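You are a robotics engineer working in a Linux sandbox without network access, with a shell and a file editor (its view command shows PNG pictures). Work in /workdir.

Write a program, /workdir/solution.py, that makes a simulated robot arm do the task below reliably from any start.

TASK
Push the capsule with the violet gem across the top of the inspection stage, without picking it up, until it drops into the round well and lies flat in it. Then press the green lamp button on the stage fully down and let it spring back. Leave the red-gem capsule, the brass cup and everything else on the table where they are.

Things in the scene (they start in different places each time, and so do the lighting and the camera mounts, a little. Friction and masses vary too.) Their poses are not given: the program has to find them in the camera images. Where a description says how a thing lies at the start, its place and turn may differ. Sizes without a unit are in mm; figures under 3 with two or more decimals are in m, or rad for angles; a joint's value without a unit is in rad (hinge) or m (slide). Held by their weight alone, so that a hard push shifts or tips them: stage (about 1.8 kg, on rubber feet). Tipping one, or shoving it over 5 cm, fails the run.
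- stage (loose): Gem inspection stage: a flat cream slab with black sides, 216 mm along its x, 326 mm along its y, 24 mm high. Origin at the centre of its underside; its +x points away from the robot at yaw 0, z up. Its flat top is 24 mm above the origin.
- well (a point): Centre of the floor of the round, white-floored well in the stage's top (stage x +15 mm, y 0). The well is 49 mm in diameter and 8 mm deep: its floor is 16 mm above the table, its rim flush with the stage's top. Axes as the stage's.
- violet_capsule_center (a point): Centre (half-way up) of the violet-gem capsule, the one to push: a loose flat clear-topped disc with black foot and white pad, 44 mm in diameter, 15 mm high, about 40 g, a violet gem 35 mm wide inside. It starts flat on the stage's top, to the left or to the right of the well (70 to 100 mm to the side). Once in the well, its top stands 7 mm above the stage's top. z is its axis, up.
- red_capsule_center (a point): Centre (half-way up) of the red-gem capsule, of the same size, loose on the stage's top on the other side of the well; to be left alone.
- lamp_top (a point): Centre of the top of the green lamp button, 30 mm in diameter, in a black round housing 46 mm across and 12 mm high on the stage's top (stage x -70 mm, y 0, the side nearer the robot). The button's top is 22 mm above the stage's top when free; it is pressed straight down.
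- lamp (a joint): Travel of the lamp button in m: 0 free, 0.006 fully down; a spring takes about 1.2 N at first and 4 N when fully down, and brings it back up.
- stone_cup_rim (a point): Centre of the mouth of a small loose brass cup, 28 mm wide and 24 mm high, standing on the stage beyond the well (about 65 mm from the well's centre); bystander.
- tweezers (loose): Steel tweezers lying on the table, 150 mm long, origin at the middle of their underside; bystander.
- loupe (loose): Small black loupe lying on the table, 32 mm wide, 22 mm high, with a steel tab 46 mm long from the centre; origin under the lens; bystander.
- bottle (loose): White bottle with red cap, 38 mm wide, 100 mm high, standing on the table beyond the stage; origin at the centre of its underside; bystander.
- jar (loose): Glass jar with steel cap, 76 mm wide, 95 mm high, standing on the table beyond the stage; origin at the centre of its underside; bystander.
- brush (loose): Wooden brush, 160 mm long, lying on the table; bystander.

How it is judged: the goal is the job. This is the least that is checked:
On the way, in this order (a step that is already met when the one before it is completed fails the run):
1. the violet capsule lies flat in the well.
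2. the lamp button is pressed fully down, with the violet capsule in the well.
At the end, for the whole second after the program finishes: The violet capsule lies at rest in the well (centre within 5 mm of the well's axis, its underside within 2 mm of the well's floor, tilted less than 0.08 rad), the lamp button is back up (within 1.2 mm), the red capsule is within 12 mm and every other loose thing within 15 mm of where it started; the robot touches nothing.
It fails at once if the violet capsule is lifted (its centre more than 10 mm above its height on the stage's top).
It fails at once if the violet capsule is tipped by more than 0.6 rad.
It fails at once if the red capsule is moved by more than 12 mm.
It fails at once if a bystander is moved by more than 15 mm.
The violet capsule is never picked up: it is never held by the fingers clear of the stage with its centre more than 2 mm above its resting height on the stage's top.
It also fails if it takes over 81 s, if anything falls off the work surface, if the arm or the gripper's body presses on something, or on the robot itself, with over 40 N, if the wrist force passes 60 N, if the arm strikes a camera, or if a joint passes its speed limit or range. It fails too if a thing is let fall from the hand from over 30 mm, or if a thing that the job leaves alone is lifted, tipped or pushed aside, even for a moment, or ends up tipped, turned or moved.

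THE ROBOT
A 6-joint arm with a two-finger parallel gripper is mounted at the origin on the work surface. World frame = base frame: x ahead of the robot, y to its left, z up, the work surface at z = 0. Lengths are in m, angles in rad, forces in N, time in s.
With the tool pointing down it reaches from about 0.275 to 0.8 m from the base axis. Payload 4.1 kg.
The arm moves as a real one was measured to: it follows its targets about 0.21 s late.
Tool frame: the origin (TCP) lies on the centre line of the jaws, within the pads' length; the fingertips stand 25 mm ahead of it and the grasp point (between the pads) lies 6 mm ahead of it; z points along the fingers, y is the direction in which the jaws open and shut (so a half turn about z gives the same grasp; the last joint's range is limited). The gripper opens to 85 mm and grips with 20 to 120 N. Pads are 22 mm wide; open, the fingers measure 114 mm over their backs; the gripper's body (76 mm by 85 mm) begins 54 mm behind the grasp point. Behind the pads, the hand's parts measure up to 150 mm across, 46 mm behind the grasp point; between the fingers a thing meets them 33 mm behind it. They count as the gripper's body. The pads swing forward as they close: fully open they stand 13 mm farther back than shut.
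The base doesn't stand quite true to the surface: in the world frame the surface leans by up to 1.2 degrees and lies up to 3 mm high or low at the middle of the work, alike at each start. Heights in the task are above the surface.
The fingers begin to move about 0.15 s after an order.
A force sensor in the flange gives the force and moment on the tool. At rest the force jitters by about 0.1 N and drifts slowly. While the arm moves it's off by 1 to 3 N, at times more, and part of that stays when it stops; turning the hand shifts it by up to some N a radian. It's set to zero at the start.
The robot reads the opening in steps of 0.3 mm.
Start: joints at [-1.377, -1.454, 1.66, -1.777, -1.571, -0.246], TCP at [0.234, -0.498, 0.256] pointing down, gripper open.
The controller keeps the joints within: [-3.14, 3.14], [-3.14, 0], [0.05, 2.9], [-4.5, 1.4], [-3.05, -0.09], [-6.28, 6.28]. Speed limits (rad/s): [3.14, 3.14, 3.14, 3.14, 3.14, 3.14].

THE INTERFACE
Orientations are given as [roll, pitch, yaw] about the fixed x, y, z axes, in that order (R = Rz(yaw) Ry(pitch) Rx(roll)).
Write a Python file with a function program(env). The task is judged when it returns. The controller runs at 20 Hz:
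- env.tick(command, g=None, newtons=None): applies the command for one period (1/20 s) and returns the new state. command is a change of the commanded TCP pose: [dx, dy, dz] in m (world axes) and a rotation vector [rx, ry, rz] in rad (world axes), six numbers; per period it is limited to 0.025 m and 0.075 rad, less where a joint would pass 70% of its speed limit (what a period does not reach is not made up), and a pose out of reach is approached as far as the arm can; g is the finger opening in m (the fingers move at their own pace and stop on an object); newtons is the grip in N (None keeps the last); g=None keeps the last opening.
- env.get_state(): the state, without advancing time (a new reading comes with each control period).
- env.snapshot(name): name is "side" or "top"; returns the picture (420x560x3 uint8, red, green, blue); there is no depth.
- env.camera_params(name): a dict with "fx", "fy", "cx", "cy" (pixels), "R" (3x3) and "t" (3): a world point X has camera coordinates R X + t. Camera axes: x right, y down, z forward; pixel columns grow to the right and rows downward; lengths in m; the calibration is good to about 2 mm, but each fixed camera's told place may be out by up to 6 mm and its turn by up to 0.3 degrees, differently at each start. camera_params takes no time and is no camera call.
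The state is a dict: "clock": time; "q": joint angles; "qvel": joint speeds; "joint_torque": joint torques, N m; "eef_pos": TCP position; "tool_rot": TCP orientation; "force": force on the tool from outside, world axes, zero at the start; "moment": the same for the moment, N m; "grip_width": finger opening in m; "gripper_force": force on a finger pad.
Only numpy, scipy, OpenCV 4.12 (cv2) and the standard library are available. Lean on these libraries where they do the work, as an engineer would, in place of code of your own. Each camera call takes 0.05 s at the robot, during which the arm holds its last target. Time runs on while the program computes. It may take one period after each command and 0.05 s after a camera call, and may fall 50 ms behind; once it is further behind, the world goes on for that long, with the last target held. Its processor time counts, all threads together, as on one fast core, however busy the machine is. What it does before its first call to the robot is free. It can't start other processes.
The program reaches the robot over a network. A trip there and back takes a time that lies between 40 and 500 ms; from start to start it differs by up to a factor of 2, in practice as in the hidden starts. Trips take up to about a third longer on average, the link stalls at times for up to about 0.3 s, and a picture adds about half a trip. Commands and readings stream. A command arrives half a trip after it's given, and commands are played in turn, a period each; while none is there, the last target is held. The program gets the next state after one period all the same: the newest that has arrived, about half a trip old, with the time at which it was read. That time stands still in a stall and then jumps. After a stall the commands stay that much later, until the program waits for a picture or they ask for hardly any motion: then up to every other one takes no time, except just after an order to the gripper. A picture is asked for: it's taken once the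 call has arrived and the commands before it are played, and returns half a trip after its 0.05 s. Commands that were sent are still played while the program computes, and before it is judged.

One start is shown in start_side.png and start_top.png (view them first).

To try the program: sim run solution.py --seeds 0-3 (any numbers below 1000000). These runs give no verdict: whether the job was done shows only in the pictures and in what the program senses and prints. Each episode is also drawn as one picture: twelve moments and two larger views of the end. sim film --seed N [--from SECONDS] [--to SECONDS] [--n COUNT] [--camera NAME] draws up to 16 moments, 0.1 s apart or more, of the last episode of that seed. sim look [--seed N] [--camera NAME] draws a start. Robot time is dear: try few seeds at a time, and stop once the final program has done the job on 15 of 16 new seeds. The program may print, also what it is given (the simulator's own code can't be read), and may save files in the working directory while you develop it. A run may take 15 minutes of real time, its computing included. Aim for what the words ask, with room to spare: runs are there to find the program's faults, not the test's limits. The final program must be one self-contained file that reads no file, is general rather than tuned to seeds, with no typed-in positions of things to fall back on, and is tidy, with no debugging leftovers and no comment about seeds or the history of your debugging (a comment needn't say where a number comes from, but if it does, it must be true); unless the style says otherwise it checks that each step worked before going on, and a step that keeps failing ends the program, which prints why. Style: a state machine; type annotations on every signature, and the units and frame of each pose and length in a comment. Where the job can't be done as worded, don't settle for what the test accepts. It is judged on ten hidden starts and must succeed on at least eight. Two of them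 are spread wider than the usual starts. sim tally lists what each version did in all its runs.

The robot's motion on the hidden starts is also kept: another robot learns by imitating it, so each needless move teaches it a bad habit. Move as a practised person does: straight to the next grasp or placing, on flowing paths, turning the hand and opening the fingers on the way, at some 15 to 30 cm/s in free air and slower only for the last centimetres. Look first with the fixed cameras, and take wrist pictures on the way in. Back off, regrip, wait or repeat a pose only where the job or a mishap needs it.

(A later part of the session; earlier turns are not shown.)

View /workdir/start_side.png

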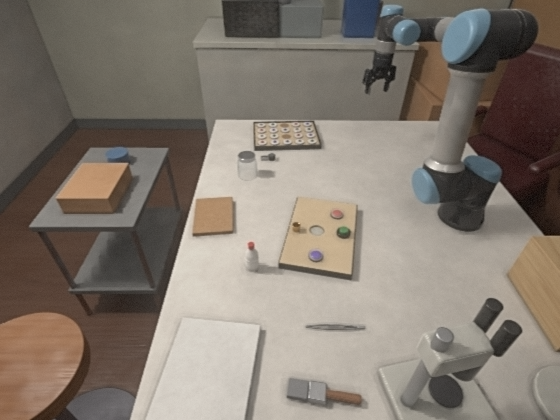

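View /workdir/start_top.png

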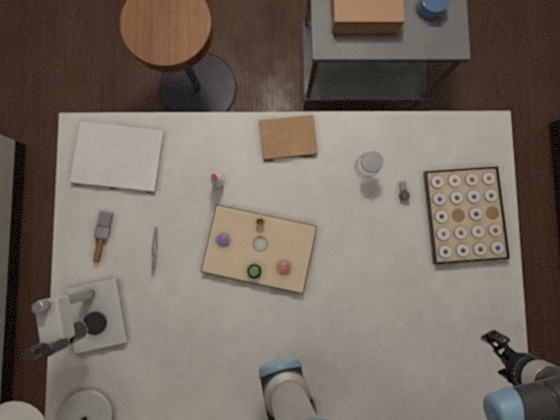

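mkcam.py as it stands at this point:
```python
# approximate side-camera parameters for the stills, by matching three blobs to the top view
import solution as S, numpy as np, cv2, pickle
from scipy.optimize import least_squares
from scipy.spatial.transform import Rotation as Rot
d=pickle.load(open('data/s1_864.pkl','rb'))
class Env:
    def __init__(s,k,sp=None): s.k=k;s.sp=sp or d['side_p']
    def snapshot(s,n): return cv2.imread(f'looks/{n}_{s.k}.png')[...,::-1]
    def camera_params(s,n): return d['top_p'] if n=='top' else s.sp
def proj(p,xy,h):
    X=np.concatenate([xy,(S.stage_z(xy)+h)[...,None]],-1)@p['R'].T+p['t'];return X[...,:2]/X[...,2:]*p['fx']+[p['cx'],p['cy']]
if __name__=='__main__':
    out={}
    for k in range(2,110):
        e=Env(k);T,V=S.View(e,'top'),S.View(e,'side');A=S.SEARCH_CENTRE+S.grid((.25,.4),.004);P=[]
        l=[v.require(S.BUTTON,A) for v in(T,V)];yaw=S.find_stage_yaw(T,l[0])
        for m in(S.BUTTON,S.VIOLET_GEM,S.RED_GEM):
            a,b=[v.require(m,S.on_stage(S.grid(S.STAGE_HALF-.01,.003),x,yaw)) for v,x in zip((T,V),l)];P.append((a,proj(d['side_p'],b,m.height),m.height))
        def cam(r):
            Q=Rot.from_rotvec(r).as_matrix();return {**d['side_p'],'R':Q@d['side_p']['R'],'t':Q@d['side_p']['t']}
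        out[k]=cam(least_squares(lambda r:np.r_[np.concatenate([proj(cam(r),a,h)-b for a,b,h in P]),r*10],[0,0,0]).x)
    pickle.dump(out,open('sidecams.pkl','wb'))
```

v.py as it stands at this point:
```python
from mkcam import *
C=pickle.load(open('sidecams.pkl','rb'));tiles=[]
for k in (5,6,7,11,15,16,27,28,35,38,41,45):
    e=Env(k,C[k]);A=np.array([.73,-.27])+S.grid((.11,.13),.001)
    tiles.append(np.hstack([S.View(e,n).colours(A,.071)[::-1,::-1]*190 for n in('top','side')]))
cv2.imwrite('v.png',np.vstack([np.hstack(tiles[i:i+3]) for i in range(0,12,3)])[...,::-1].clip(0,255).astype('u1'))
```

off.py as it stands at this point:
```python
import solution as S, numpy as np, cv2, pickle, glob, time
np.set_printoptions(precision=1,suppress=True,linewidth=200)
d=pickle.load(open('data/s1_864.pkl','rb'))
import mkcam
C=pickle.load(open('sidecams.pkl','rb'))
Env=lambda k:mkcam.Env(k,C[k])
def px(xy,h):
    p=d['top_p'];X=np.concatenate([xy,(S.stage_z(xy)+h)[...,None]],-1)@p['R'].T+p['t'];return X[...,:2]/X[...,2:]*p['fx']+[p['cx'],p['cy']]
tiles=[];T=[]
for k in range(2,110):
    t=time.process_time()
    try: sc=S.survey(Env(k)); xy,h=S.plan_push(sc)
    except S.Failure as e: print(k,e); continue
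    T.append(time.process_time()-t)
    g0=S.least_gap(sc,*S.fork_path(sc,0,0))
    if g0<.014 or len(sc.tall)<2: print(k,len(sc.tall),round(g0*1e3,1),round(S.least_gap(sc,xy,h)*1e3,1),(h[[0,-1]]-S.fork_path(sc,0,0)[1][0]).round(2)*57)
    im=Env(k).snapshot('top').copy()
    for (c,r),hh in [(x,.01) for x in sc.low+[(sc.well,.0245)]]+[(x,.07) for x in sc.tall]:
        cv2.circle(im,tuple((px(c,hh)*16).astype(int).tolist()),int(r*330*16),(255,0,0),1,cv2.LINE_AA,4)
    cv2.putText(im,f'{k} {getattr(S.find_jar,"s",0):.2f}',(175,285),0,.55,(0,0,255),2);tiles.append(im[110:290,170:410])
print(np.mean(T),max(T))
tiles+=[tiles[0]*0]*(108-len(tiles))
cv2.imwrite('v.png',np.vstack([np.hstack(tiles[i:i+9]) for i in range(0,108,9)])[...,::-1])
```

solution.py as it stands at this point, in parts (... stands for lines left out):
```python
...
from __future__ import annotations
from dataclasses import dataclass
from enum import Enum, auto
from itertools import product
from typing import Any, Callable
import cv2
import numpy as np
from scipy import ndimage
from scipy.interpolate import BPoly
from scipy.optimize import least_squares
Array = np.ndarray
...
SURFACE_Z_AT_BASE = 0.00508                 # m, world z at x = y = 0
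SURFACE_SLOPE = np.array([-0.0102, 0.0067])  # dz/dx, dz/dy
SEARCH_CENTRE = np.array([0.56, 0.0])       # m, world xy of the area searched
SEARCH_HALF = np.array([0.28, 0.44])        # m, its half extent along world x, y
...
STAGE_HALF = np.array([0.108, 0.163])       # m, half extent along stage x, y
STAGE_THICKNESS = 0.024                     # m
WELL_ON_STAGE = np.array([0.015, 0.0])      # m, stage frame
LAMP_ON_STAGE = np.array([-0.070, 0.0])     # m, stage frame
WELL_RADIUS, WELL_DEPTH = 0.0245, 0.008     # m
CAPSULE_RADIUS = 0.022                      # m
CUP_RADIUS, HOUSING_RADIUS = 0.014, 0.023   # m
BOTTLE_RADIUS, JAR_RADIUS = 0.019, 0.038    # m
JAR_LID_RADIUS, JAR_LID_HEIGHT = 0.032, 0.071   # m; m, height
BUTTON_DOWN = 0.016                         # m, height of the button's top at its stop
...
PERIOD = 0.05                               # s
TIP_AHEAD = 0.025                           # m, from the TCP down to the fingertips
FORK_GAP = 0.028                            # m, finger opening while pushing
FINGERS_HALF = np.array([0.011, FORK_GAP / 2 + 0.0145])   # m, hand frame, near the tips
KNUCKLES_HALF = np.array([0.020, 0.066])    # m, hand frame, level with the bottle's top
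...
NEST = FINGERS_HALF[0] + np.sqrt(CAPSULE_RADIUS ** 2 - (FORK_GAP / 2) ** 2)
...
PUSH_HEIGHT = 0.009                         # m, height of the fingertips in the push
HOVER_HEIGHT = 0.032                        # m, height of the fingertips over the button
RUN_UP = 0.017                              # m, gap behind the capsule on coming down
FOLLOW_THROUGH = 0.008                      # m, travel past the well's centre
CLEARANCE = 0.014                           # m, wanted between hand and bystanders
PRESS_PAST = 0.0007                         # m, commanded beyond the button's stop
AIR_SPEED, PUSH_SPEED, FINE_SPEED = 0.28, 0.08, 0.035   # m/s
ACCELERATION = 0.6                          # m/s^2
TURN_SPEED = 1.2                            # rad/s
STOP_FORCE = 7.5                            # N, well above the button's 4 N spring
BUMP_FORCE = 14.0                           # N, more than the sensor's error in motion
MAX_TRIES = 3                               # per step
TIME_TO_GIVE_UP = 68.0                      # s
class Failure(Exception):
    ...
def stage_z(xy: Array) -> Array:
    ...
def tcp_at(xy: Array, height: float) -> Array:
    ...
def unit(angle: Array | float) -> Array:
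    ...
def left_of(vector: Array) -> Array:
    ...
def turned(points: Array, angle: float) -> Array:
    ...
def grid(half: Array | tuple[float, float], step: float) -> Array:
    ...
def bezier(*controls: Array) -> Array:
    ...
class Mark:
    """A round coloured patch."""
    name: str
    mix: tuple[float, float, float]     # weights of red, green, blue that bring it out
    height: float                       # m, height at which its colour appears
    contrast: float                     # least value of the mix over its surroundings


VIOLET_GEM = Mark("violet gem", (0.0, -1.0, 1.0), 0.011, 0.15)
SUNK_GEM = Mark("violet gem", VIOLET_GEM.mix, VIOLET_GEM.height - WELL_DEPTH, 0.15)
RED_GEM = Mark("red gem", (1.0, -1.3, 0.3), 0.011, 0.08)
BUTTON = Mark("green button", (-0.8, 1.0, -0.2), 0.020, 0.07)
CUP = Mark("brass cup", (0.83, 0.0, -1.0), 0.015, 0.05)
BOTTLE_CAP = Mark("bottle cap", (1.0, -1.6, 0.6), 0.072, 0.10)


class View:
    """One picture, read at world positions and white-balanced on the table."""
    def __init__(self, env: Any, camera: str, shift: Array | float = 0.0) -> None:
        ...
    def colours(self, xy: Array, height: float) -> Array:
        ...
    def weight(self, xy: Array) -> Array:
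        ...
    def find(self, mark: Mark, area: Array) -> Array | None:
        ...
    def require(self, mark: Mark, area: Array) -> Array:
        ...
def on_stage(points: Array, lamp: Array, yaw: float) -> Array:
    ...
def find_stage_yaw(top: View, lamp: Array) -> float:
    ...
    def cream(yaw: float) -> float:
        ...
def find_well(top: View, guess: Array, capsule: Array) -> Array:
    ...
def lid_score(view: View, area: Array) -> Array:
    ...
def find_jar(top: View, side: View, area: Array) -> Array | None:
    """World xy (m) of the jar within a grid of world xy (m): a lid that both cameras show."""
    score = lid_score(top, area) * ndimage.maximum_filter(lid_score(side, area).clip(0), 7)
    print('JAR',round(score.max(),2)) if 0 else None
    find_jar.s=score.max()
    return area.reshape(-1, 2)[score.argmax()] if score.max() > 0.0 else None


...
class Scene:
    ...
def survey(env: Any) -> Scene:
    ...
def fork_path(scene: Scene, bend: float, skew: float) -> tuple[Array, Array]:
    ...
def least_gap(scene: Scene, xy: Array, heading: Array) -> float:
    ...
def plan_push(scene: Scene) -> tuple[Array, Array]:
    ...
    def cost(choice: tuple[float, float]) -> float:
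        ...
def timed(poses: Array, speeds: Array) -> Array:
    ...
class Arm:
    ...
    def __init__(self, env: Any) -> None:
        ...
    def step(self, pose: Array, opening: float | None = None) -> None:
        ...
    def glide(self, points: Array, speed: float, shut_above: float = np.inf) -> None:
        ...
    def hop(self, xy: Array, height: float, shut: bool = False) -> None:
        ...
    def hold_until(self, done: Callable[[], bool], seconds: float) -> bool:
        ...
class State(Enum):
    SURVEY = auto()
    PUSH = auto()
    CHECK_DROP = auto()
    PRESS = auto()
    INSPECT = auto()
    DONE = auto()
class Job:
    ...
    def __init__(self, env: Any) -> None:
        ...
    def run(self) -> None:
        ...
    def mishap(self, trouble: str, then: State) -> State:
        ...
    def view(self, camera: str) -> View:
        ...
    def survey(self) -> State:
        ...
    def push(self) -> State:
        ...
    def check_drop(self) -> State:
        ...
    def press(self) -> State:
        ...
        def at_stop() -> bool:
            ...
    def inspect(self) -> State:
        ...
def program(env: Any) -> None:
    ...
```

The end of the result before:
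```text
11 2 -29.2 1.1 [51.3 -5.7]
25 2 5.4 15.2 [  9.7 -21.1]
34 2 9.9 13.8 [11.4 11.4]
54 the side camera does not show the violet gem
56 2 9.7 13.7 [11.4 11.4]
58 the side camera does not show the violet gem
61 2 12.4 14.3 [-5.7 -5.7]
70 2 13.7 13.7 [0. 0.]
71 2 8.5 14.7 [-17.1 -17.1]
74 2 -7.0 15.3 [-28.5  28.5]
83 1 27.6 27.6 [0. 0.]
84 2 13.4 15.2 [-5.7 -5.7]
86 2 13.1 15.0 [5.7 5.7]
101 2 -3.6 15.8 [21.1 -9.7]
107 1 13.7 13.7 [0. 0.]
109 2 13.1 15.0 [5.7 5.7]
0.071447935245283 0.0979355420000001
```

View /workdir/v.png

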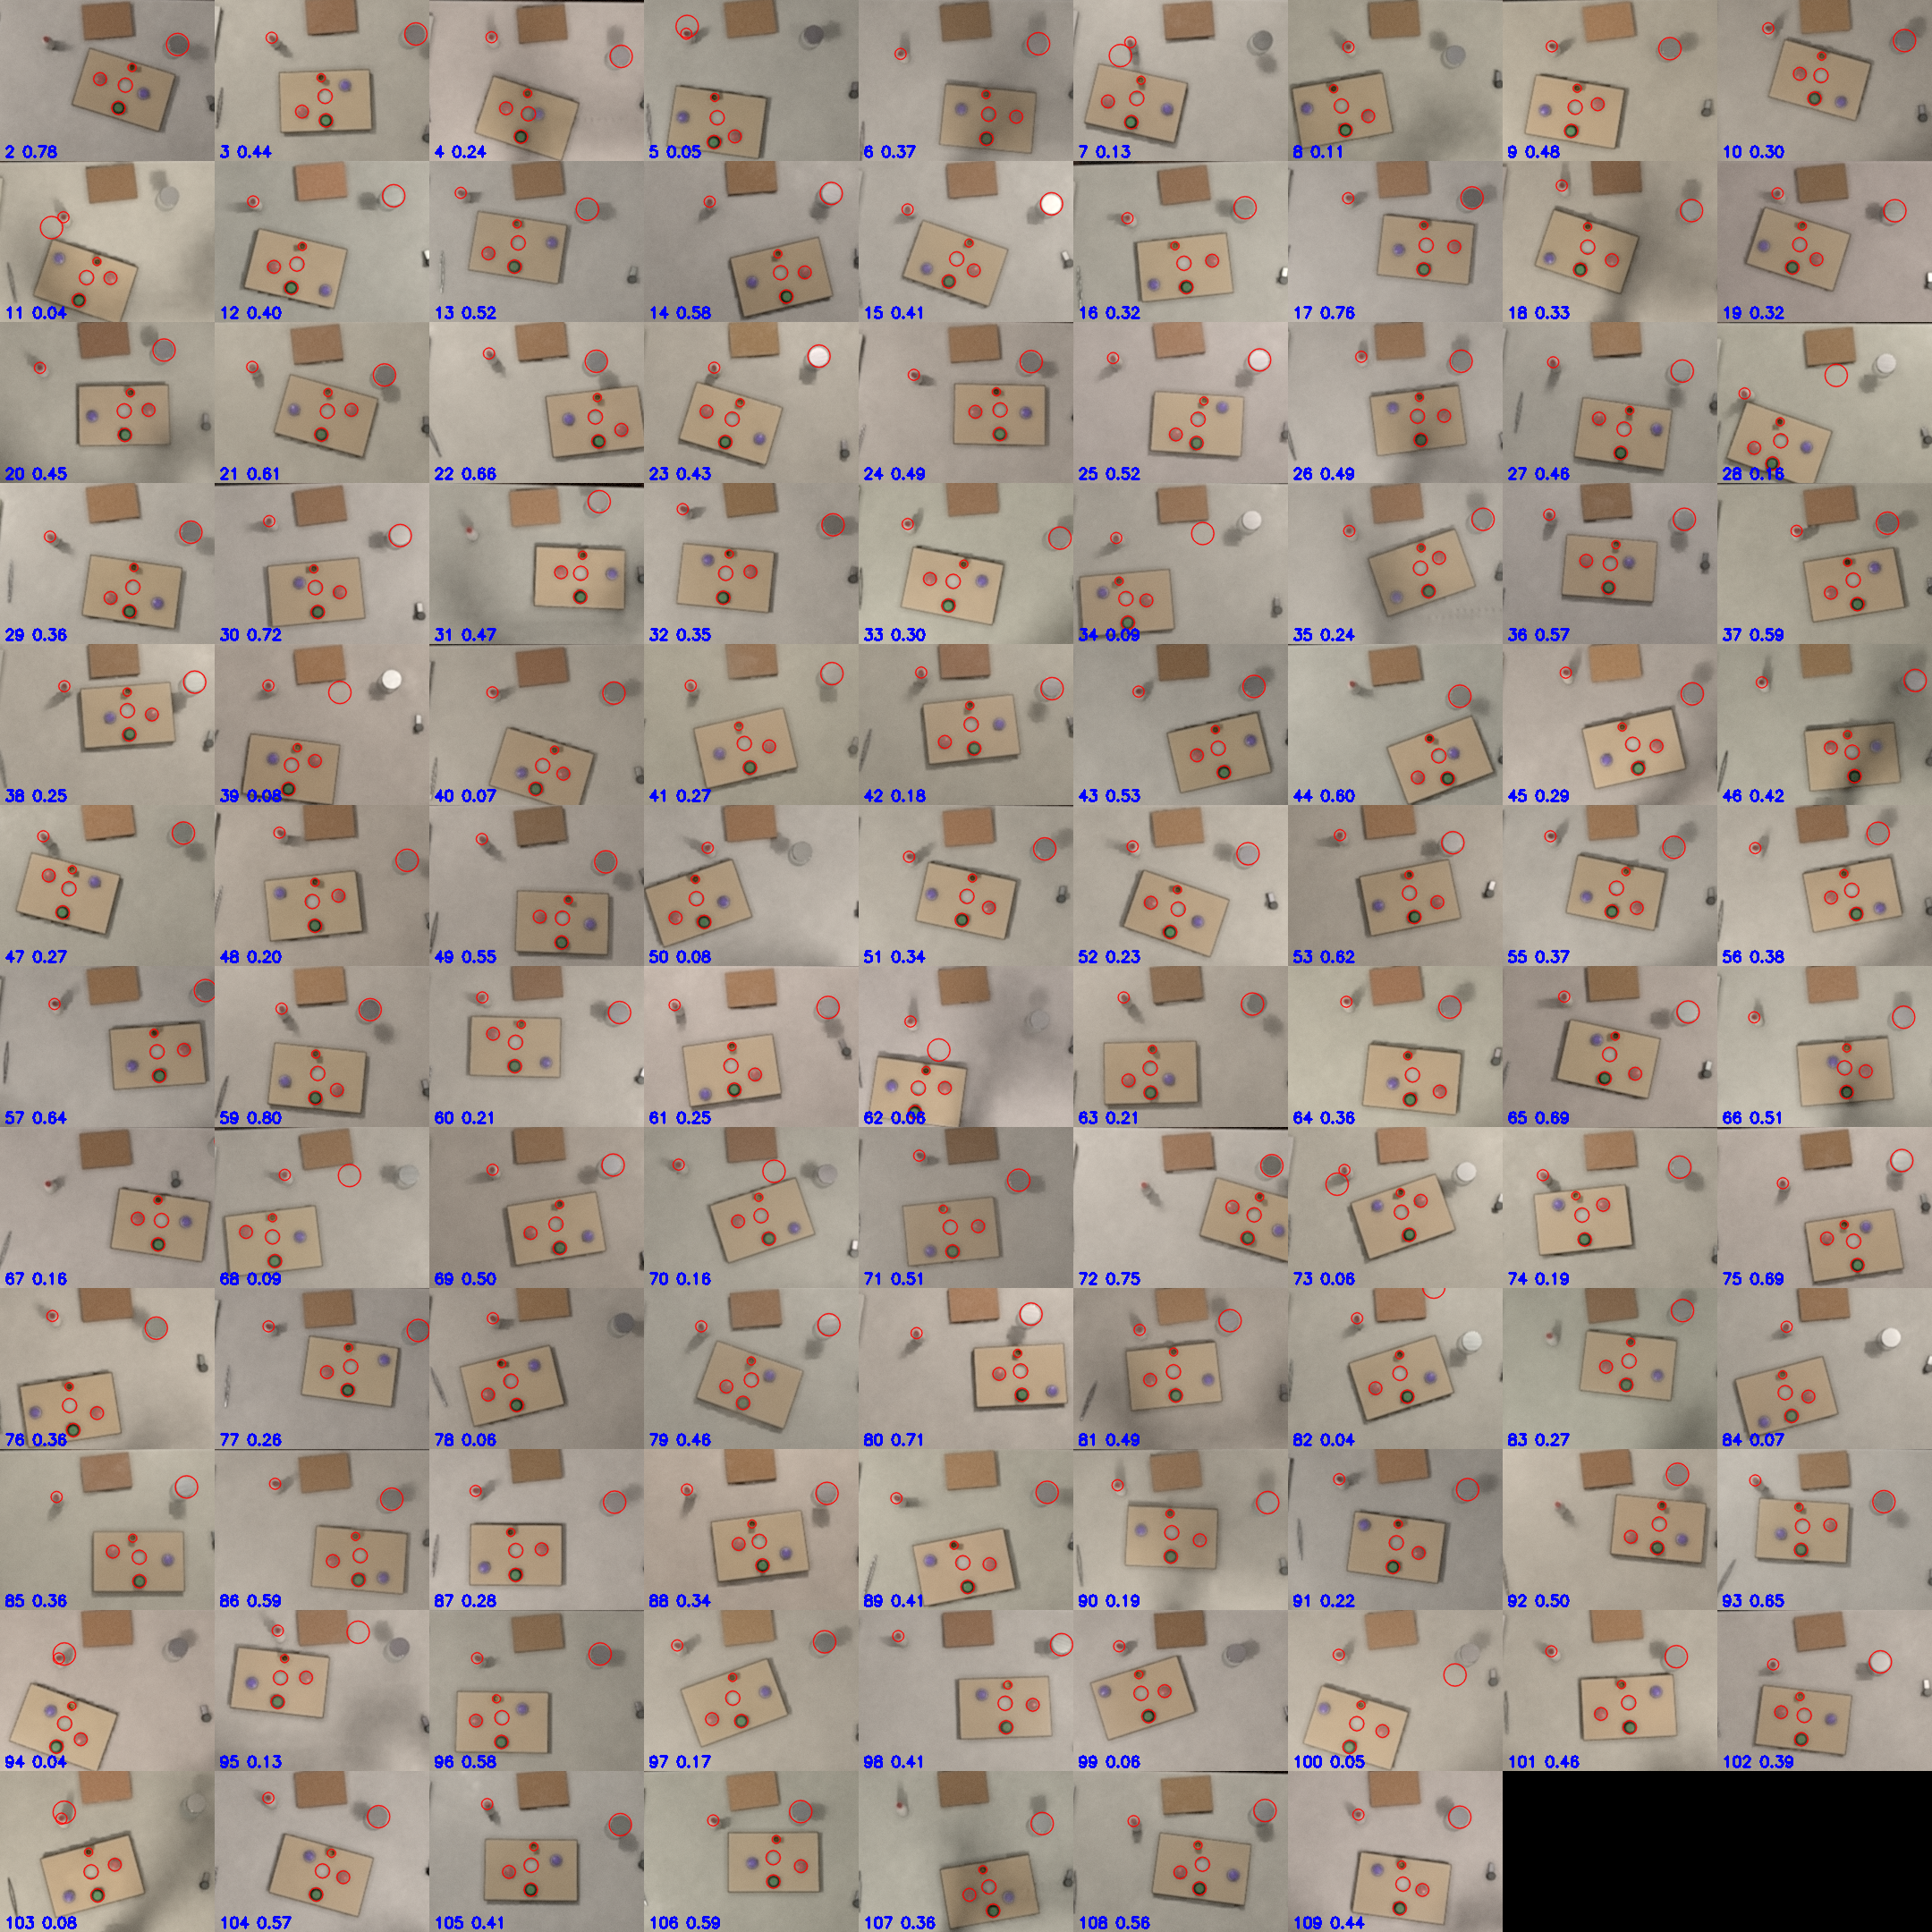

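```bash
cd /workdir; cat > v.py <<'E'
from mkcam import *
C=pickle.load(open('sidecams.pkl','rb'));R=[];ims={}
for k in range(2,110):
    e=Env(k,C[k]);T,V=S.View(e,'top'),S.View(e,'side');A=S.SEARCH_CENTRE+S.grid((.25,.4),.004)
    l=T.require(S.BUTTON,A);yaw=S.find_stage_yaw(T,l);sl=S.on_stage(S.grid(S.STAGE_HALF-.01,.003),l,yaw);r=[k]
    for m in (S.VIOLET_GEM,S.BUTTON):
        c=T.require(m,sl);s=V.colours(c+S.grid((.035,.035),.001),m.height)@m.mix;r.append(s.max()-np.median(s))
    R.append(r);u,v=proj(d['side_p'],sl.mean((0,1)),0).astype(int);ims[k]=e.snapshot('side')[v-55:v+55,u-65:u+65]
R=np.array(R);o=R[R[:,1].argsort()];print(o[:8].round(2),R[:,2].min())
cv2.imwrite('v.png',cv2.resize(np.hstack([ims[k] for k in (54,58,o[0,0])]),None,fx=5,fy=5,interpolation=cv2.INTER_CUBIC)[...,::-1])
E
python3 v.py
```

View /workdir/v.png

```text
[[5.80e+01 4.00e-02 3.00e-01]
 [5.40e+01 1.30e-01 2.40e-01]
 [4.60e+01 1.90e-01 8.00e-02]
 [4.00e+00 2.20e-01 1.70e-01]
 [1.07e+02 2.40e-01 1.80e-01]
 [7.20e+01 2.70e-01 2.10e-01]
 [4.30e+01 2.90e-01 2.00e-01]
 [3.10e+01 2.90e-01 2.10e-01]] 0.08419424891471865
```

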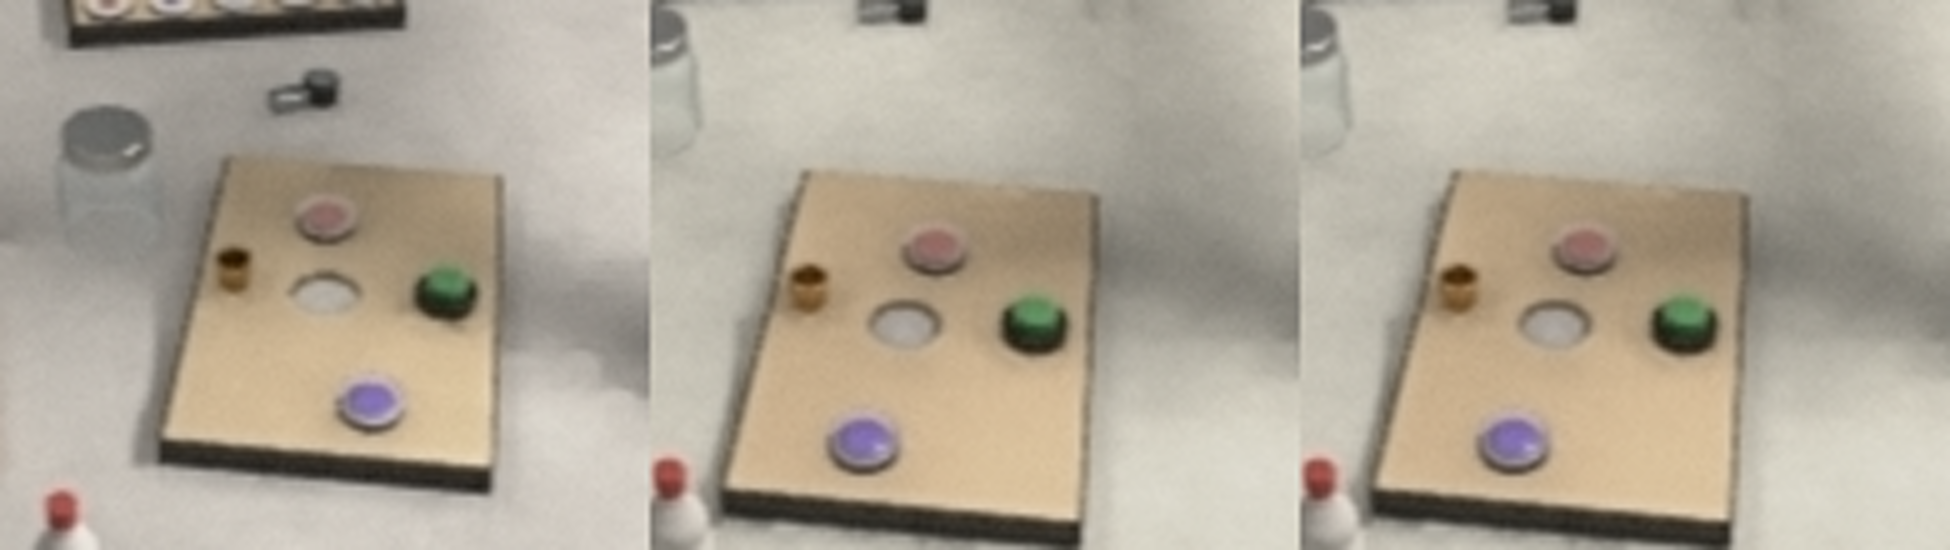

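```bash
cd /workdir; python3 - <<'E'
s=open('solution.py').read()
s=s.replace("""    print('JAR',round(score.max(),2)) if 0 else None
    find_jar.s=score.max()
""","").replace("if score.max() > 0.0 else","if score.max() > 0.18 else").replace("clip(0), 7)","clip(0), 9)")
s=s.replace("(1.0, -1.3, 0.3), 0.011, 0.08","(1.0, -1.6, 0.6), 0.011, 0.06").replace("0.011, 0.15)","0.011, 0.10)").replace("WELL_DEPTH, 0.15)","WELL_DEPTH, 0.10)").replace("0.020, 0.07)","0.020, 0.05)")
open('solution.py','w').write(s)
E
python3 mkcam.py; python3 off.py
cat > wrap.py <<'E'

import pickle,os,time
_program=program
class Rec:
    def __init__(s,e): s.e=e;s.log=[];s.pics=[];s.cmd=np.array(e.get_state()['eef_pos'])
    def tick(s,c,g=None,n=None):
        st=s.e.tick(c,g,n);s.cmd=s.cmd+c[:3];s.log.append([st['clock'],*s.cmd,*st['eef_pos'],*st['force'],st['grip_width']]);return st
    def snapshot(s,n):
        i=s.e.snapshot(n);s.pics.append((n,i,s.e.camera_params(n),len(s.log)));return i
    def __getattr__(s,k): return getattr(s.e,k)
def program(env):
    np.set_printoptions(precision=1,suppress=True)
    r=Rec(env);job=Job(r);f0=View.find
    def find(v,m,a):
        x=f0(v,m,a)
        if hasattr(job,'scene') and x is not None:
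            print(f"  t={r.log[-1][0]:.1f}",v.camera,m.name,m.height,(x-(job.scene.lamp if m is BUTTON else job.scene.well))*1e3)
        return x
    View.find=find
    s0=job.survey
    def sv():
        n=s0();sc=job.scene;u=sc.well-sc.capsule;u/=np.linalg.norm(u)
        job.aim=(INJECT[0]*u+INJECT[1]*left_of(u))*1e-3
        print('cap-well',(sc.capsule-sc.well)*1e3,'well',sc.well*1e3,'top-side',(sc.shifts['side']-sc.shifts['top'])*1e3,'tall',len(sc.tall),'gap',round(1e3*least_gap(sc,*plan_push(sc))));return n
    job.survey=sv
    try: job.run();print('DONE')
    except Failure as e: print('STOP',e)
    L=np.array(r.log);i=L[:,9].argmax();print('peak fz',L[i,7:10],'height',round((L[i,6]-tcp_at(L[i,4:6],0)[2])*1e3,2))
    pickle.dump(dict(log=L,pics=r.pics,scene=job.scene.__dict__),open(f'data/r_{TAG}_{int(job.scene.well[0]*1e4)}.pkl','wb'))
E
cat > dev.sh <<'E'
# dev.sh seeds along lateral
(cat solution.py wrap.py; echo "INJECT=(${2:-0},${3:-0});TAG='$1_${2:-0}_${3:-0}'") > dev.py; sim run dev.py --seeds $1
E
sh dev.sh 2-5
```

```text
5 the side camera does not show the violet gem
6 there is no room to push the capsule without hitting something
7 1 25.5 25.5 [0. 0.]
8 1 19.3 19.3 [0. 0.]
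9 the side camera does not show the violet gem
11 1 24.3 24.3 [0. 0.]
17 the side camera does not show the violet gem
18 there is no room to push the capsule without hitting something
20 the side camera does not show the violet gem
22 the side camera does not show the violet gem
25 2 5.4 15.2 [  9.7 -21.1]
26 the side camera does not show the violet gem
28 1 28.4 28.4 [0. 0.]
34 1 9.9 13.8 [11.4 11.4]
38 the side camera does not show the violet gem
39 the side camera does not show the violet gem
40 1 15.8 15.8 [ 0. -0.]
45 the side camera does not show the violet gem
48 the side camera does not show the violet gem
50 1 25.1 25.1 [0. 0.]
51 the side camera does not show the violet gem
54 there is no room to push the capsule without hitting something
56 2 9.7 13.7 [11.4 11.4]
57 the side camera does not show the violet gem
58 there is no room to push the capsule without hitting something
59 the side camera does not show the violet gem
61 the side camera does not show the violet gem
62 the side camera does not show the violet gem
64 the side camera does not show the violet gem
66 there is no room to push the capsule without hitting something
67 1 30.7 30.7 [0. 0.]
68 1 25.2 25.2 [0. 0.]
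70 1 13.7 13.7 [ 0. -0.]
71 there is no room to push the capsule without hitting something
73 1 22.7 22.7 [ 0. -0.]
74 the side camera does not show the violet gem
78 1 26.4 26.4 [0. 0.]
79 there is no room to push the capsule without hitting something
81 there is no room to push the capsule without hitting something
82 1 25.7 25.7 [0. 0.]
83 1 27.6 27.6 [0. 0.]
84 the side camera does not show the violet gem
86 2 13.1 15.0 [5.7 5.7]
87 the side camera does not show the violet gem
89 the side camera does not show the violet gem
90 there is no room to push the capsule without hitting something
91 the side camera does not show the violet gem
94 1 19.0 19.0 [0. 0.]
95 there is no room to push the capsule without hitting something
97 1 28.9 28.9 [0. 0.]
99 the side camera does not show the violet gem
100 the side camera does not show the violet gem
101 2 -3.6 15.8 [21.1 -9.7]
103 1 19.3 19.3 [ 0. -0.]
106 the side camera does not show the violet gem
107 the side camera does not show the violet gem
109 2 13.1 15.0 [5.7 5.7]
0.07265080883561639 0.10763079300000022
seed 2: ran (22.49 s, 0.07 s of it while the program computed)
  peaks (forces smoothed over 0.04 s; joint_speed as a share of its limit): {'wrist_N': 9.28, 'joint_speed': 0.4}
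  printed:
    cap-well [-28.2 -64.6] well [628.7 -62.7] top-side [ -3.9 -14.6] tall 2 gap 27
      t=6.1 side violet gem 0.002999999999999999 [6.  2.6]
    Mishap: the capsule is not seen in the well.
      t=7.8 top violet gem 0.002999999999999999 [6.8 5. ]
      t=7.8 side violet gem 0.002999999999999999 [5.8 2.3]
      t=7.8 top violet gem 0.011 [6.1 5.7]
    Mishap: the capsule does not lie flat in the well.
      t=12.2 side violet gem 0.002999999999999999 [5.9 2.5]
    Mishap: the capsule is not seen in the well.
      t=13.8 top violet gem 0.002999999999999999 [6.8 5. ]
      t=13.8 side violet gem 0.002999999999999999 [5.8 2.3]
      t=13.8 top violet gem 0.011 [6.1 5.7]
    Mishap: the capsule does not lie flat in the well.
      t=18.3 side violet gem 0.002999999999999999 [5.9 2.5]
    Mishap: the capsule is not seen in the well.
      t=20.0 top violet gem 0.002999999999999999 [6.8 5.1]
      t=20.0 side violet gem 0.002999999999999999 [5.8 2.3]
      t=20.0 top violet gem 0.011 [6.1 5.8]
    Mishap: the capsule does not lie flat in the well.
    STOP PUSH failed 3 times: the capsule does not lie flat in the well
    peak fz [-7.8 -6.1  4.1] height 9.03
seed 3: ran (11.37 s, 0.07 s of it while the program computed)
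  peaks (forces smoothed over 0.04 s; joint_speed as a share of its limit): {'wrist_N': 12.08, 'joint_speed': 0.17}
  printed:
    cap-well [ 41.5 -69.3] well [562.7  12. ] top-side [ 0.5 -4.9] tall 2 gap 22
      t=6.3 side violet gem 0.002999999999999999 [ 0.6 -1.1]
      t=9.1 top violet gem 0.002999999999999999 [0.7 0.5]
      t=9.1 side violet gem 0.002999999999999999 [ 0.4 -1.2]
      t=9.1 side green button 0.02 [0.4 1.7]
    DONE
    peak fz [-5.9  0.5  9.8] height 15.65
seed 4: ran (11.82 s, 0.07 s of it while the program computed)
  peaks (forces smoothed over 0.04 s; joint_speed as a share of its limit): {'wrist_N': 12.6, 'joint_speed': 0.3}
  printed:
    cap-well [ -0.9 -36.8] well [525.9  47.1] top-side [-6.2 -5.9] tall 2 gap 29
      t=6.1 side violet gem 0.002999999999999999 [-1.6 -1.9]
      t=9.2 top violet gem 0.002999999999999999 [-1.3 -1.6]
      t=9.2 side violet gem 0.002999999999999999 [-1.8 -1.9]
      t=9.2 side green button 0.02 [-0.1 -0.1]
    DONE
    peak fz [-4.7  3.3 11.2] height 15.65
seed 5: ran (13.69 s, 0.07 s of it while the program computed)
  peaks (forces smoothed over 0.04 s; joint_speed as a share of its limit): {'wrist_N': 13.41, 'joint_speed': 0.31}
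  printed:
    cap-well [  4.2 121. ] well [498.7 121.4] top-side [-1.1 -3.3] tall 1 gap 28
      t=8.0 side violet gem 0.002999999999999999 [ 0.1 -1.8]
      t=11.1 top violet gem 0.002999999999999999 [-0.  -0.5]
      t=11.1 side violet gem 0.002999999999999999 [ 0.1 -1.8]
      t=11.1 side green button 0.02 [0.5 0.9]
    DONE
    peak fz [-3.6 -0.4 12.2] height 15.66
seed 2 drawn, picture: /workdir/pics/film_9_2.png
seed 3 drawn, picture: /workdir/pics/film_9_3.png
seed 4 drawn, picture: /workdir/pics/film_9_4.png
seed 5 drawn, picture: /workdir/pics/film_9_5.png
4 run
```

```bash
cd /workdir; sim film --seed 2 --from 4.2 --to 12 --n 16; cat > v.py <<'E'
import pickle,glob,numpy as np,cv2,solution as S
from mkcam import proj
np.set_printoptions(precision=1,suppress=True,linewidth=200)
rows=[]
for f in sorted(glob.glob('data/r_2-5*')):
    d=pickle.load(open(f,'rb'));w=d['scene']['well'];r=[]
    for n,i,p,k in d['pics'][:5]:
        u,v=proj(p,w,0).astype(int);r.append(cv2.resize(i[v-20:v+20,u-20:u+20],None,fx=9,fy=9,interpolation=cv2.INTER_CUBIC))
    rows.append(np.hstack(r))
    if '6287' in f or '6286' in f:
        L=d['log'];print(np.c_[L[:,0],(L[:,4:6]-w)*1e3,(L[:,6]-S.tcp_at(L[:,4:6],0)[:,2])*1e3,L[:,7:10],L[:,10]*1e3][50:210:2])
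cv2.imwrite('v.png',np.vstack(rows)[...,::-1])
E
python3 v.py
```

View /workdir/v.png

```text
picture: /workdir/pics/part_0_2.png
[[   3.5  -64.  -124.    76.1   -1.2   -0.8    0.1   28. ]
 [   3.6  -56.6 -116.8   58.7    0.5    0.3   -0.4   28. ]
 [   3.7  -50.5 -110.5   37.4   -0.7   -2.    -0.3   28. ]
 [   3.8  -47.9 -107.5   23.    -1.3   -0.2   -0.1   28. ]
 [   3.9  -46.4 -105.3   15.7   -1.    -1.6    0.    28. ]
 [   4.   -44.4 -101.1   11.7   -0.8   -1.    -0.5   28. ]
 [   4.1  -41.7  -95.3   10.     0.2   -1.6    0.3   28. ]
 [   4.2  -38.7  -88.6    9.4   -2.3   -1.5    0.4   28. ]
 [   4.3  -35.3  -80.9    9.1   -0.    -1.     0.3   28. ]
 [   4.4  -32.1  -73.6    9.1   -0.7   -1.6    0.4   28. ]
 [   4.5  -29.2  -67.     9.    -1.    -1.     0.5   28. ]
 [   4.6  -26.2  -60.3    9.    -0.3   -0.9    0.2   28. ]
 [   4.7  -22.5  -51.7    9.    -1.3   -2.3    1.1   28. ]
 [   4.8  -19.8  -45.4    9.     0.5   -1.5   -0.5   28. ]
 [   4.9  -17.3  -39.7    9.    -0.2   -1.8    0.3   28. ]
 [   5.   -15.4  -35.3    9.    -1.5   -1.4   -0.8   28. ]
 [   5.1  -14.1  -31.7    8.9   -6.6   -3.1    1.8   28. ]
 [   5.2  -12.8  -28.3    8.8   -8.8   -4.9    2.6   28. ]
 [   5.3  -11.2  -25.2    9.    -8.2   -6.     3.7   28. ]
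 [   5.4   -9.9  -22.4    9.    -8.4   -6.     3.1   28. ]
 [   5.5   -9.1  -20.7    9.1   -6.9   -7.3    3.6   28. ]
 [   5.6   -8.6  -19.8    9.2   -6.8   -5.7    3.5   28. ]
 [   5.7   -8.6  -19.3   10.    -5.6   -6.8    2.2   28. ]
 [   5.8   -9.2  -18.1   14.3   -0.6   -1.5    0.5   28. ]
 [   5.9  -12.4  -15.9   20.7    0.    -3.1   -0.2   25.5]
 [   6.   -20.3  -11.5   30.    -0.5   -3.9    2.    11. ]
 [   6.1  -33.    -3.8   36.3   -1.6   -1.5    1.1    0.3]
 [   6.7  -81.2   24.1   32.4   -0.5   -1.3   -0.3    0. ]
 [   6.8  -81.4   24.3   32.1    0.    -1.5   -0.1    0. ]
 [   6.9  -81.5   24.3   32.1   -0.3   -1.1   -0.2    0. ]
 [   7.   -81.6   24.3   32.    -0.3   -1.    -0.1    0. ]
 [   7.1  -81.6   24.4   32.1   -0.6   -1.    -0.1    0. ]
 [   7.2  -81.8   24.3   33.    -1.2   -1.     0.3    0. ]
 [   7.3  -83.7   24.3   37.5   -0.1   -1.4   -0.5    0. ]
 [   7.4  -87.4   24.3   43.7   -0.3   -1.1   -1.     0. ]
 [   7.5  -97.    24.2   56.3   -0.2   -1.2   -0.7    0. ]
 [   7.6 -106.5   24.2   66.9    0.2   -1.4    1.     0. ]
 [   7.7 -116.3   24.2   76.7   -1.3   -1.5   -0.5    0. ]
 [   8.8 -131.6   24.4   90.    -0.5   -1.2   -0.2    0. ]
 [   8.9 -131.6   24.4   90.    -0.8   -1.4   -0.1    0. ]
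 [   9.  -131.6   24.4   90.    -0.8   -1.1   -0.1    0. ]
 [   9.1 -131.6   24.4   90.    -0.8   -1.1   -0.2    0. ]
 [   9.2 -131.4   24.4   90.    -0.9   -1.3   -0.5    0. ]
 [   9.3 -129.8   24.5   90.    -1.7   -1.4   -0.2   12.2]
 [   9.4 -125.8   24.6   90.1   -1.8   -1.1    0.3   25.8]
 [   9.5 -115.3   25.    90.3   -2.2   -2.3   -1.    28. ]
 [   9.6 -103.7   25.5   90.4   -1.4   -1.9    0.1   28. ]
 [   9.7  -82.9   26.2   90.1   -0.4   -1.8    0.7   28. ]
 [   9.8  -60.3   27.2   88.6   -1.5   -2.3   -1.2   28. ]
 [   9.9  -37.1   28.2   85.3   -2.5   -1.9    0.5   28. ]
 [  10.   -13.9   29.2   78.6   -2.6   -0.3    1.7   28. ]
 [  10.1    4.    30.1   69.2   -0.5   -2.1    0.2   28. ]
 [  10.2   22.4   31.1   51.9   -1.    -1.7    0.4   28. ]
 [  10.3   31.6   31.7   36.3   -0.9   -1.4   -1.1   28. ]
 [  10.4   35.9   32.    24.4   -1.3   -1.4   -0.5   28. ]
 [  10.5   36.8   31.2   14.9   -1.3   -0.7   -0.5   28. ]
 [  10.6   34.3   29.1   11.5   -1.    -0.6   -0.6   28. ]
 [  10.7   30.    26.5   10.    -1.    -0.3   -0.3   28. ]
 [  10.8   25.7   25.2    9.4   -1.9   -2.4   -0.2   28. ]
 [  10.9   21.9   25.3    9.2   -1.3   -1.6    0.4   28. ]
 [  11.    18.9   25.8    9.1   -1.2   -1.4   -0.3   28. ]
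 [  11.1   14.8   26.4    9.    -2.3   -0.6    0.2   28. ]
 [  11.2   11.7   26.4    9.    -0.8   -1.7    0.9   28. ]
 [  11.3    8.5   25.1    9.    -1.4   -2.    -0.3   28. ]
 [  11.4    6.5   23.     9.    -1.1   -0.8    0.2   28. ]
 [  11.5    5.2   21.5    9.    -0.4   -1.3   -0.8   28. ]
 [  11.6    4.5   20.7    9.1   -0.9   -0.5   -0.8   28. ]
 [  11.7    4.2   20.4    9.8   -0.7   -1.6   -0.5   28. ]
 [  11.8    2.8   20.2   14.2   -0.6   -1.9   -0.6   28. ]
 [  11.9   -1.1   20.4   20.6    0.2   -1.5    0.    25.5]
 [  12.   -10.9   21.    29.3    0.    -1.2   -0.6   11. ]
 [  12.1  -26.9   21.9   36.6   -0.1   -1.2   -1.2    0. ]
 [  12.2  -44.    23.    40.3   -0.2   -2.3    0.     0. ]
 [  12.9  -85.3   26.    32.1   -1.2   -1.5    0.3    0. ]
 [  13.   -85.4   26.    32.1   -0.7   -1.5    0.2    0. ]
 [  13.   -85.4   26.    32.    -1.    -1.4    0.1    0. ]
 [  13.2  -85.5   26.1   32.    -0.9   -1.5    0.2    0. ]
 [  13.2  -85.6   26.1   32.3   -1.2   -1.5   -0.3    0. ]
 [  13.3  -86.2   26.    34.7   -0.4   -1.6   -1.4    0. ]
 [  13.5  -89.2   25.9   41.    -0.4   -1.4   -0.4    0. ]]
```

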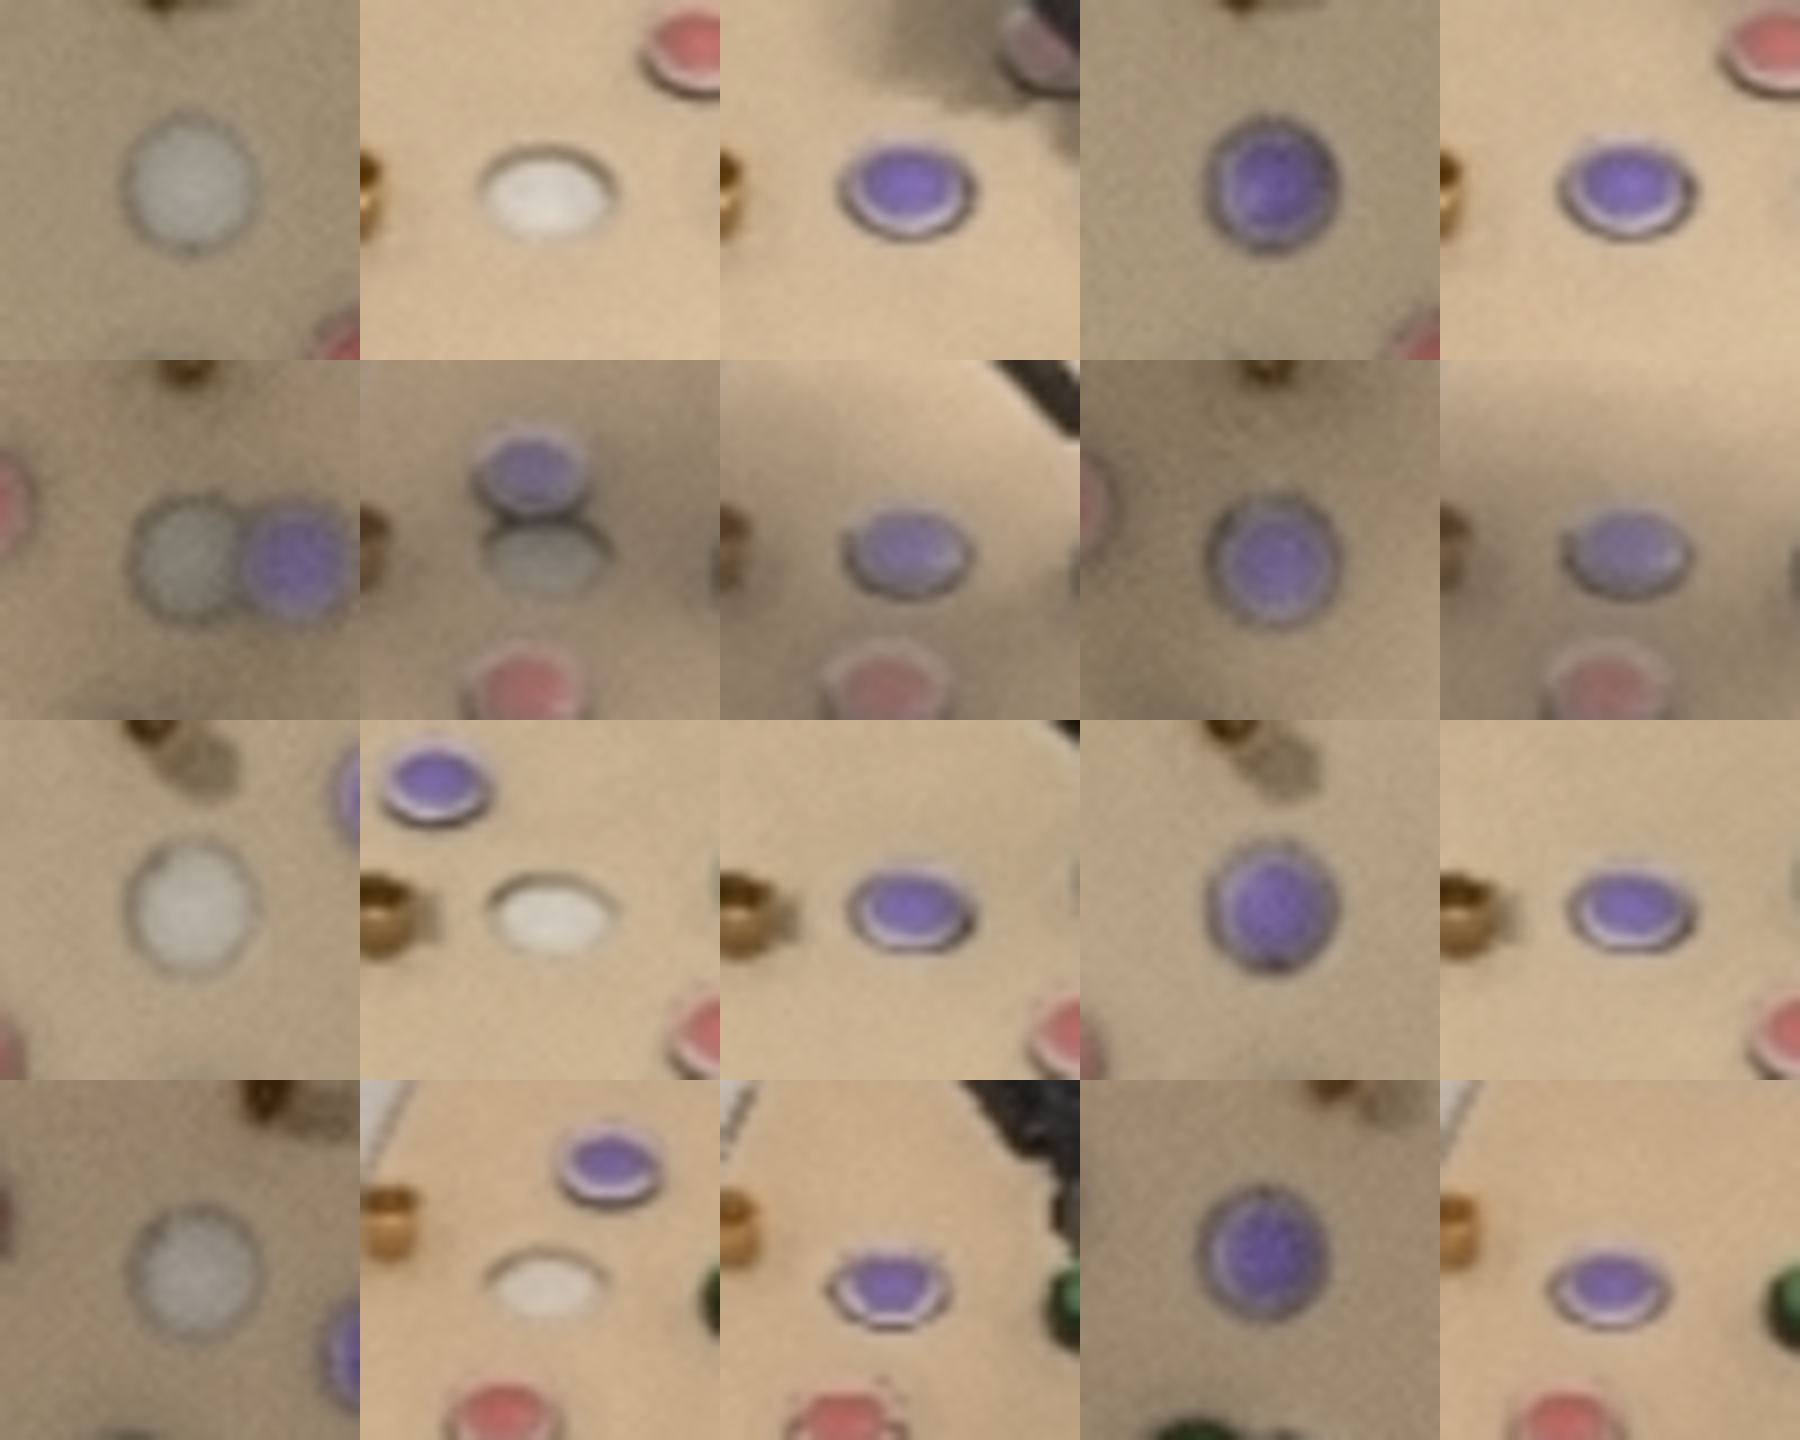

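```bash
cd /workdir; cat > v.py <<'E'
import pickle,glob,numpy as np,cv2,solution as S,os
np.set_printoptions(precision=1,suppress=True,linewidth=200)
class E:
    def __init__(s,i,p): s.i=i;s.p=p
    def snapshot(s,n): return s.i
    def camera_params(s,n): return s.p
def cap(v,tcp,H):
    h=tcp[2]+H-S.stage_z(tcp[:2]);g=tcp[:2]+S.grid((.06,.06),.001)
    c=v.colours(g,h);m=(c[...,2]-c[...,0])
    lab,_=S.ndimage.label(m>.5*m[60,60]);k=lab==lab[60,60]
    return (g[k].mean(0)-tcp[:2])*1e3,np.sqrt(k.sum()/np.pi),m[60,60]
for f in sorted(glob.glob('data/q_*'),key=os.path.getmtime):
    d=pickle.load(open(f,'rb'));well,c0,lamp=d['geo'];u=(well-c0)/np.linalg.norm(well-c0);print(f,u,well*1e3)
    for tag,pos,yaw,top,side in d['pics']:
        v=S.View(E(top,d['top_p']),'top');g=v.find(S.VIOLET_GEM,well+S.grid((.1,.13),.003))
        print(tag,pos*1e3,*[cap(v,pos,H)[0] for H in(.27,.30,.33,.36)],np.array(cap(v,pos,.3)[1:])*[1,100],'gem',None if g is None else (g-pos[:2]-u*S.NEST)*1e3)
for f in sorted(glob.glob('data/r_2-5*')):
    d=pickle.load(open(f,'rb'));L=d['log'];sc=d['scene'];print(f,'shift',sc['shifts']['top']*1e3,'u',(sc['well']-sc['capsule'])*1e3)
    low=(L[:,6]-S.tcp_at(L[:,4:6],0)[:,2]<.0095);print(' push force',np.abs(L[low,7:10]).max(0))
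    for n,i,p,k in d['pics'][2:]:
        if n=='top':
            v=S.View(E(i,p),'top');print(L[k-1,1:4]*1e3,*[cap(v,L[k-1,1:4],H)[0] for H in(.27,.30,.33,.36)],np.array(cap(v,L[k-1,1:4],.3)[1:])*[1,100])
E
python3 v.py
```

```text
data/q_13800.pkl [ 0.1 -1. ] [554.3 126.8]
behind [542.4 281.8  59.4] [6.5 8.2] [ 5.7 -0.6] [ 4.9 -9.6] [  4.1 -18.5] [36.2 38.6] gem [  1.1 -17. ]
mid [549.9 184.6  58.7] [5.9 5.8] [4.9 0.3] [ 3.8 -5.3] [  2.7 -10.9] [35.7 37.6] gem [ 8.7 -0.3]
tip [551.5 162.7  58.5] [5.5 4.6] [ 4.4 -0.2] [ 3.3 -5. ] [ 2.3 -9.8] [35.3 37.5] gem [ 8.4 -1.5]
end [552.8 146.7  58.4] [5.3 4.4] [4.2 0.1] [ 3.1 -4.1] [ 2.  -8.3] [35.2 37.8] gem None
lamp [471.  144.   85.2] [3.5 5.3] [5.2 1. ] [ 6.9 -3.3] [ 8.6 -7.6] [35.6 38.5] gem [80.2 10.9]
data/q_14971.pkl [0.1 1. ] [537.1 -42.4]
behind [ 515.4 -198.    56.5] [ 2.5 -0.9] [3.  6.5] [ 3.5 13.9] [ 3.9 21.3] [37.1 33.4] gem [ 2.3 17.2]
mid [529.1 -99.9  57. ] [2.7 1.7] [2.7 5.7] [2.6 9.5] [ 2.6 13.4] [36.1 33.8] gem [4.  7.8]
tip [532.1 -78.1  57.1] [2.6 2.3] [2.5 5.4] [2.3 8.5] [ 2.3 11.7] [36.  34.3] gem [ 0. 13.]
end [534.3 -62.3  57.2] [2.4 2.3] [2.2 4.9] [2.  7.5] [ 1.8 10.1] [35.9 34.4] gem None
lamp [457.2 -12.9  84.3] [1.1 2.9] [3.7 3.7] [6.3 4.7] [8.9 5.5] [36.1 34.5] gem [ 75.3 -54.5]
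data/r_2-5_0_0_4986.pkl shift [0.4 1.1] u [  -4.2 -121. ]
 push force [3.  1.1 1.3]
[365.3 134.  141.3] [-4.7  4.4] [1.4 0.6] [ 7.6 -3.2] [13.6 -7. ] [36.3 34. ]
data/r_2-5_0_0_5259.pkl shift [2.8 1.7] u [ 0.9 36.8]
 push force [1.2 2.6 1. ]
[395.2  71.2 140.5] [-8.2  1.4] [-3.5 -0.8] [ 1.2 -3.1] [ 6.  -5.3] [35.7 34.4]
data/r_2-5_0_0_5626.pkl shift [-0.3  1.4] u [-41.5  69.3]
 push force [1.3 1.3 1.6]
[428.    7.4 139.8] [ 0.9 -0.7] [4.9 0. ] [8.9 0.8] [12.9  1.4] [37.4 33.8]
data/r_2-5_0_0_6287.pkl shift [1.8 4.2] u [-6.1 -5.8]
 push force [10.5  7.3  4.1]
[497.1 -38.3 138.8] [5.  1.9] [5.9 4.9] [6.7 7.7] [ 7.6 10.7] [36.4 29.8]
[497.1 -38.3 138.8] [5.3 1.9] [6.1 4.8] [7.  7.7] [ 7.8 10.6] [36.4 29.5]
[497.1 -38.3 138.8] [5.2 2. ] [6.1 4.9] [6.9 7.7] [ 7.7 10.7] [36.4 29.6]
```

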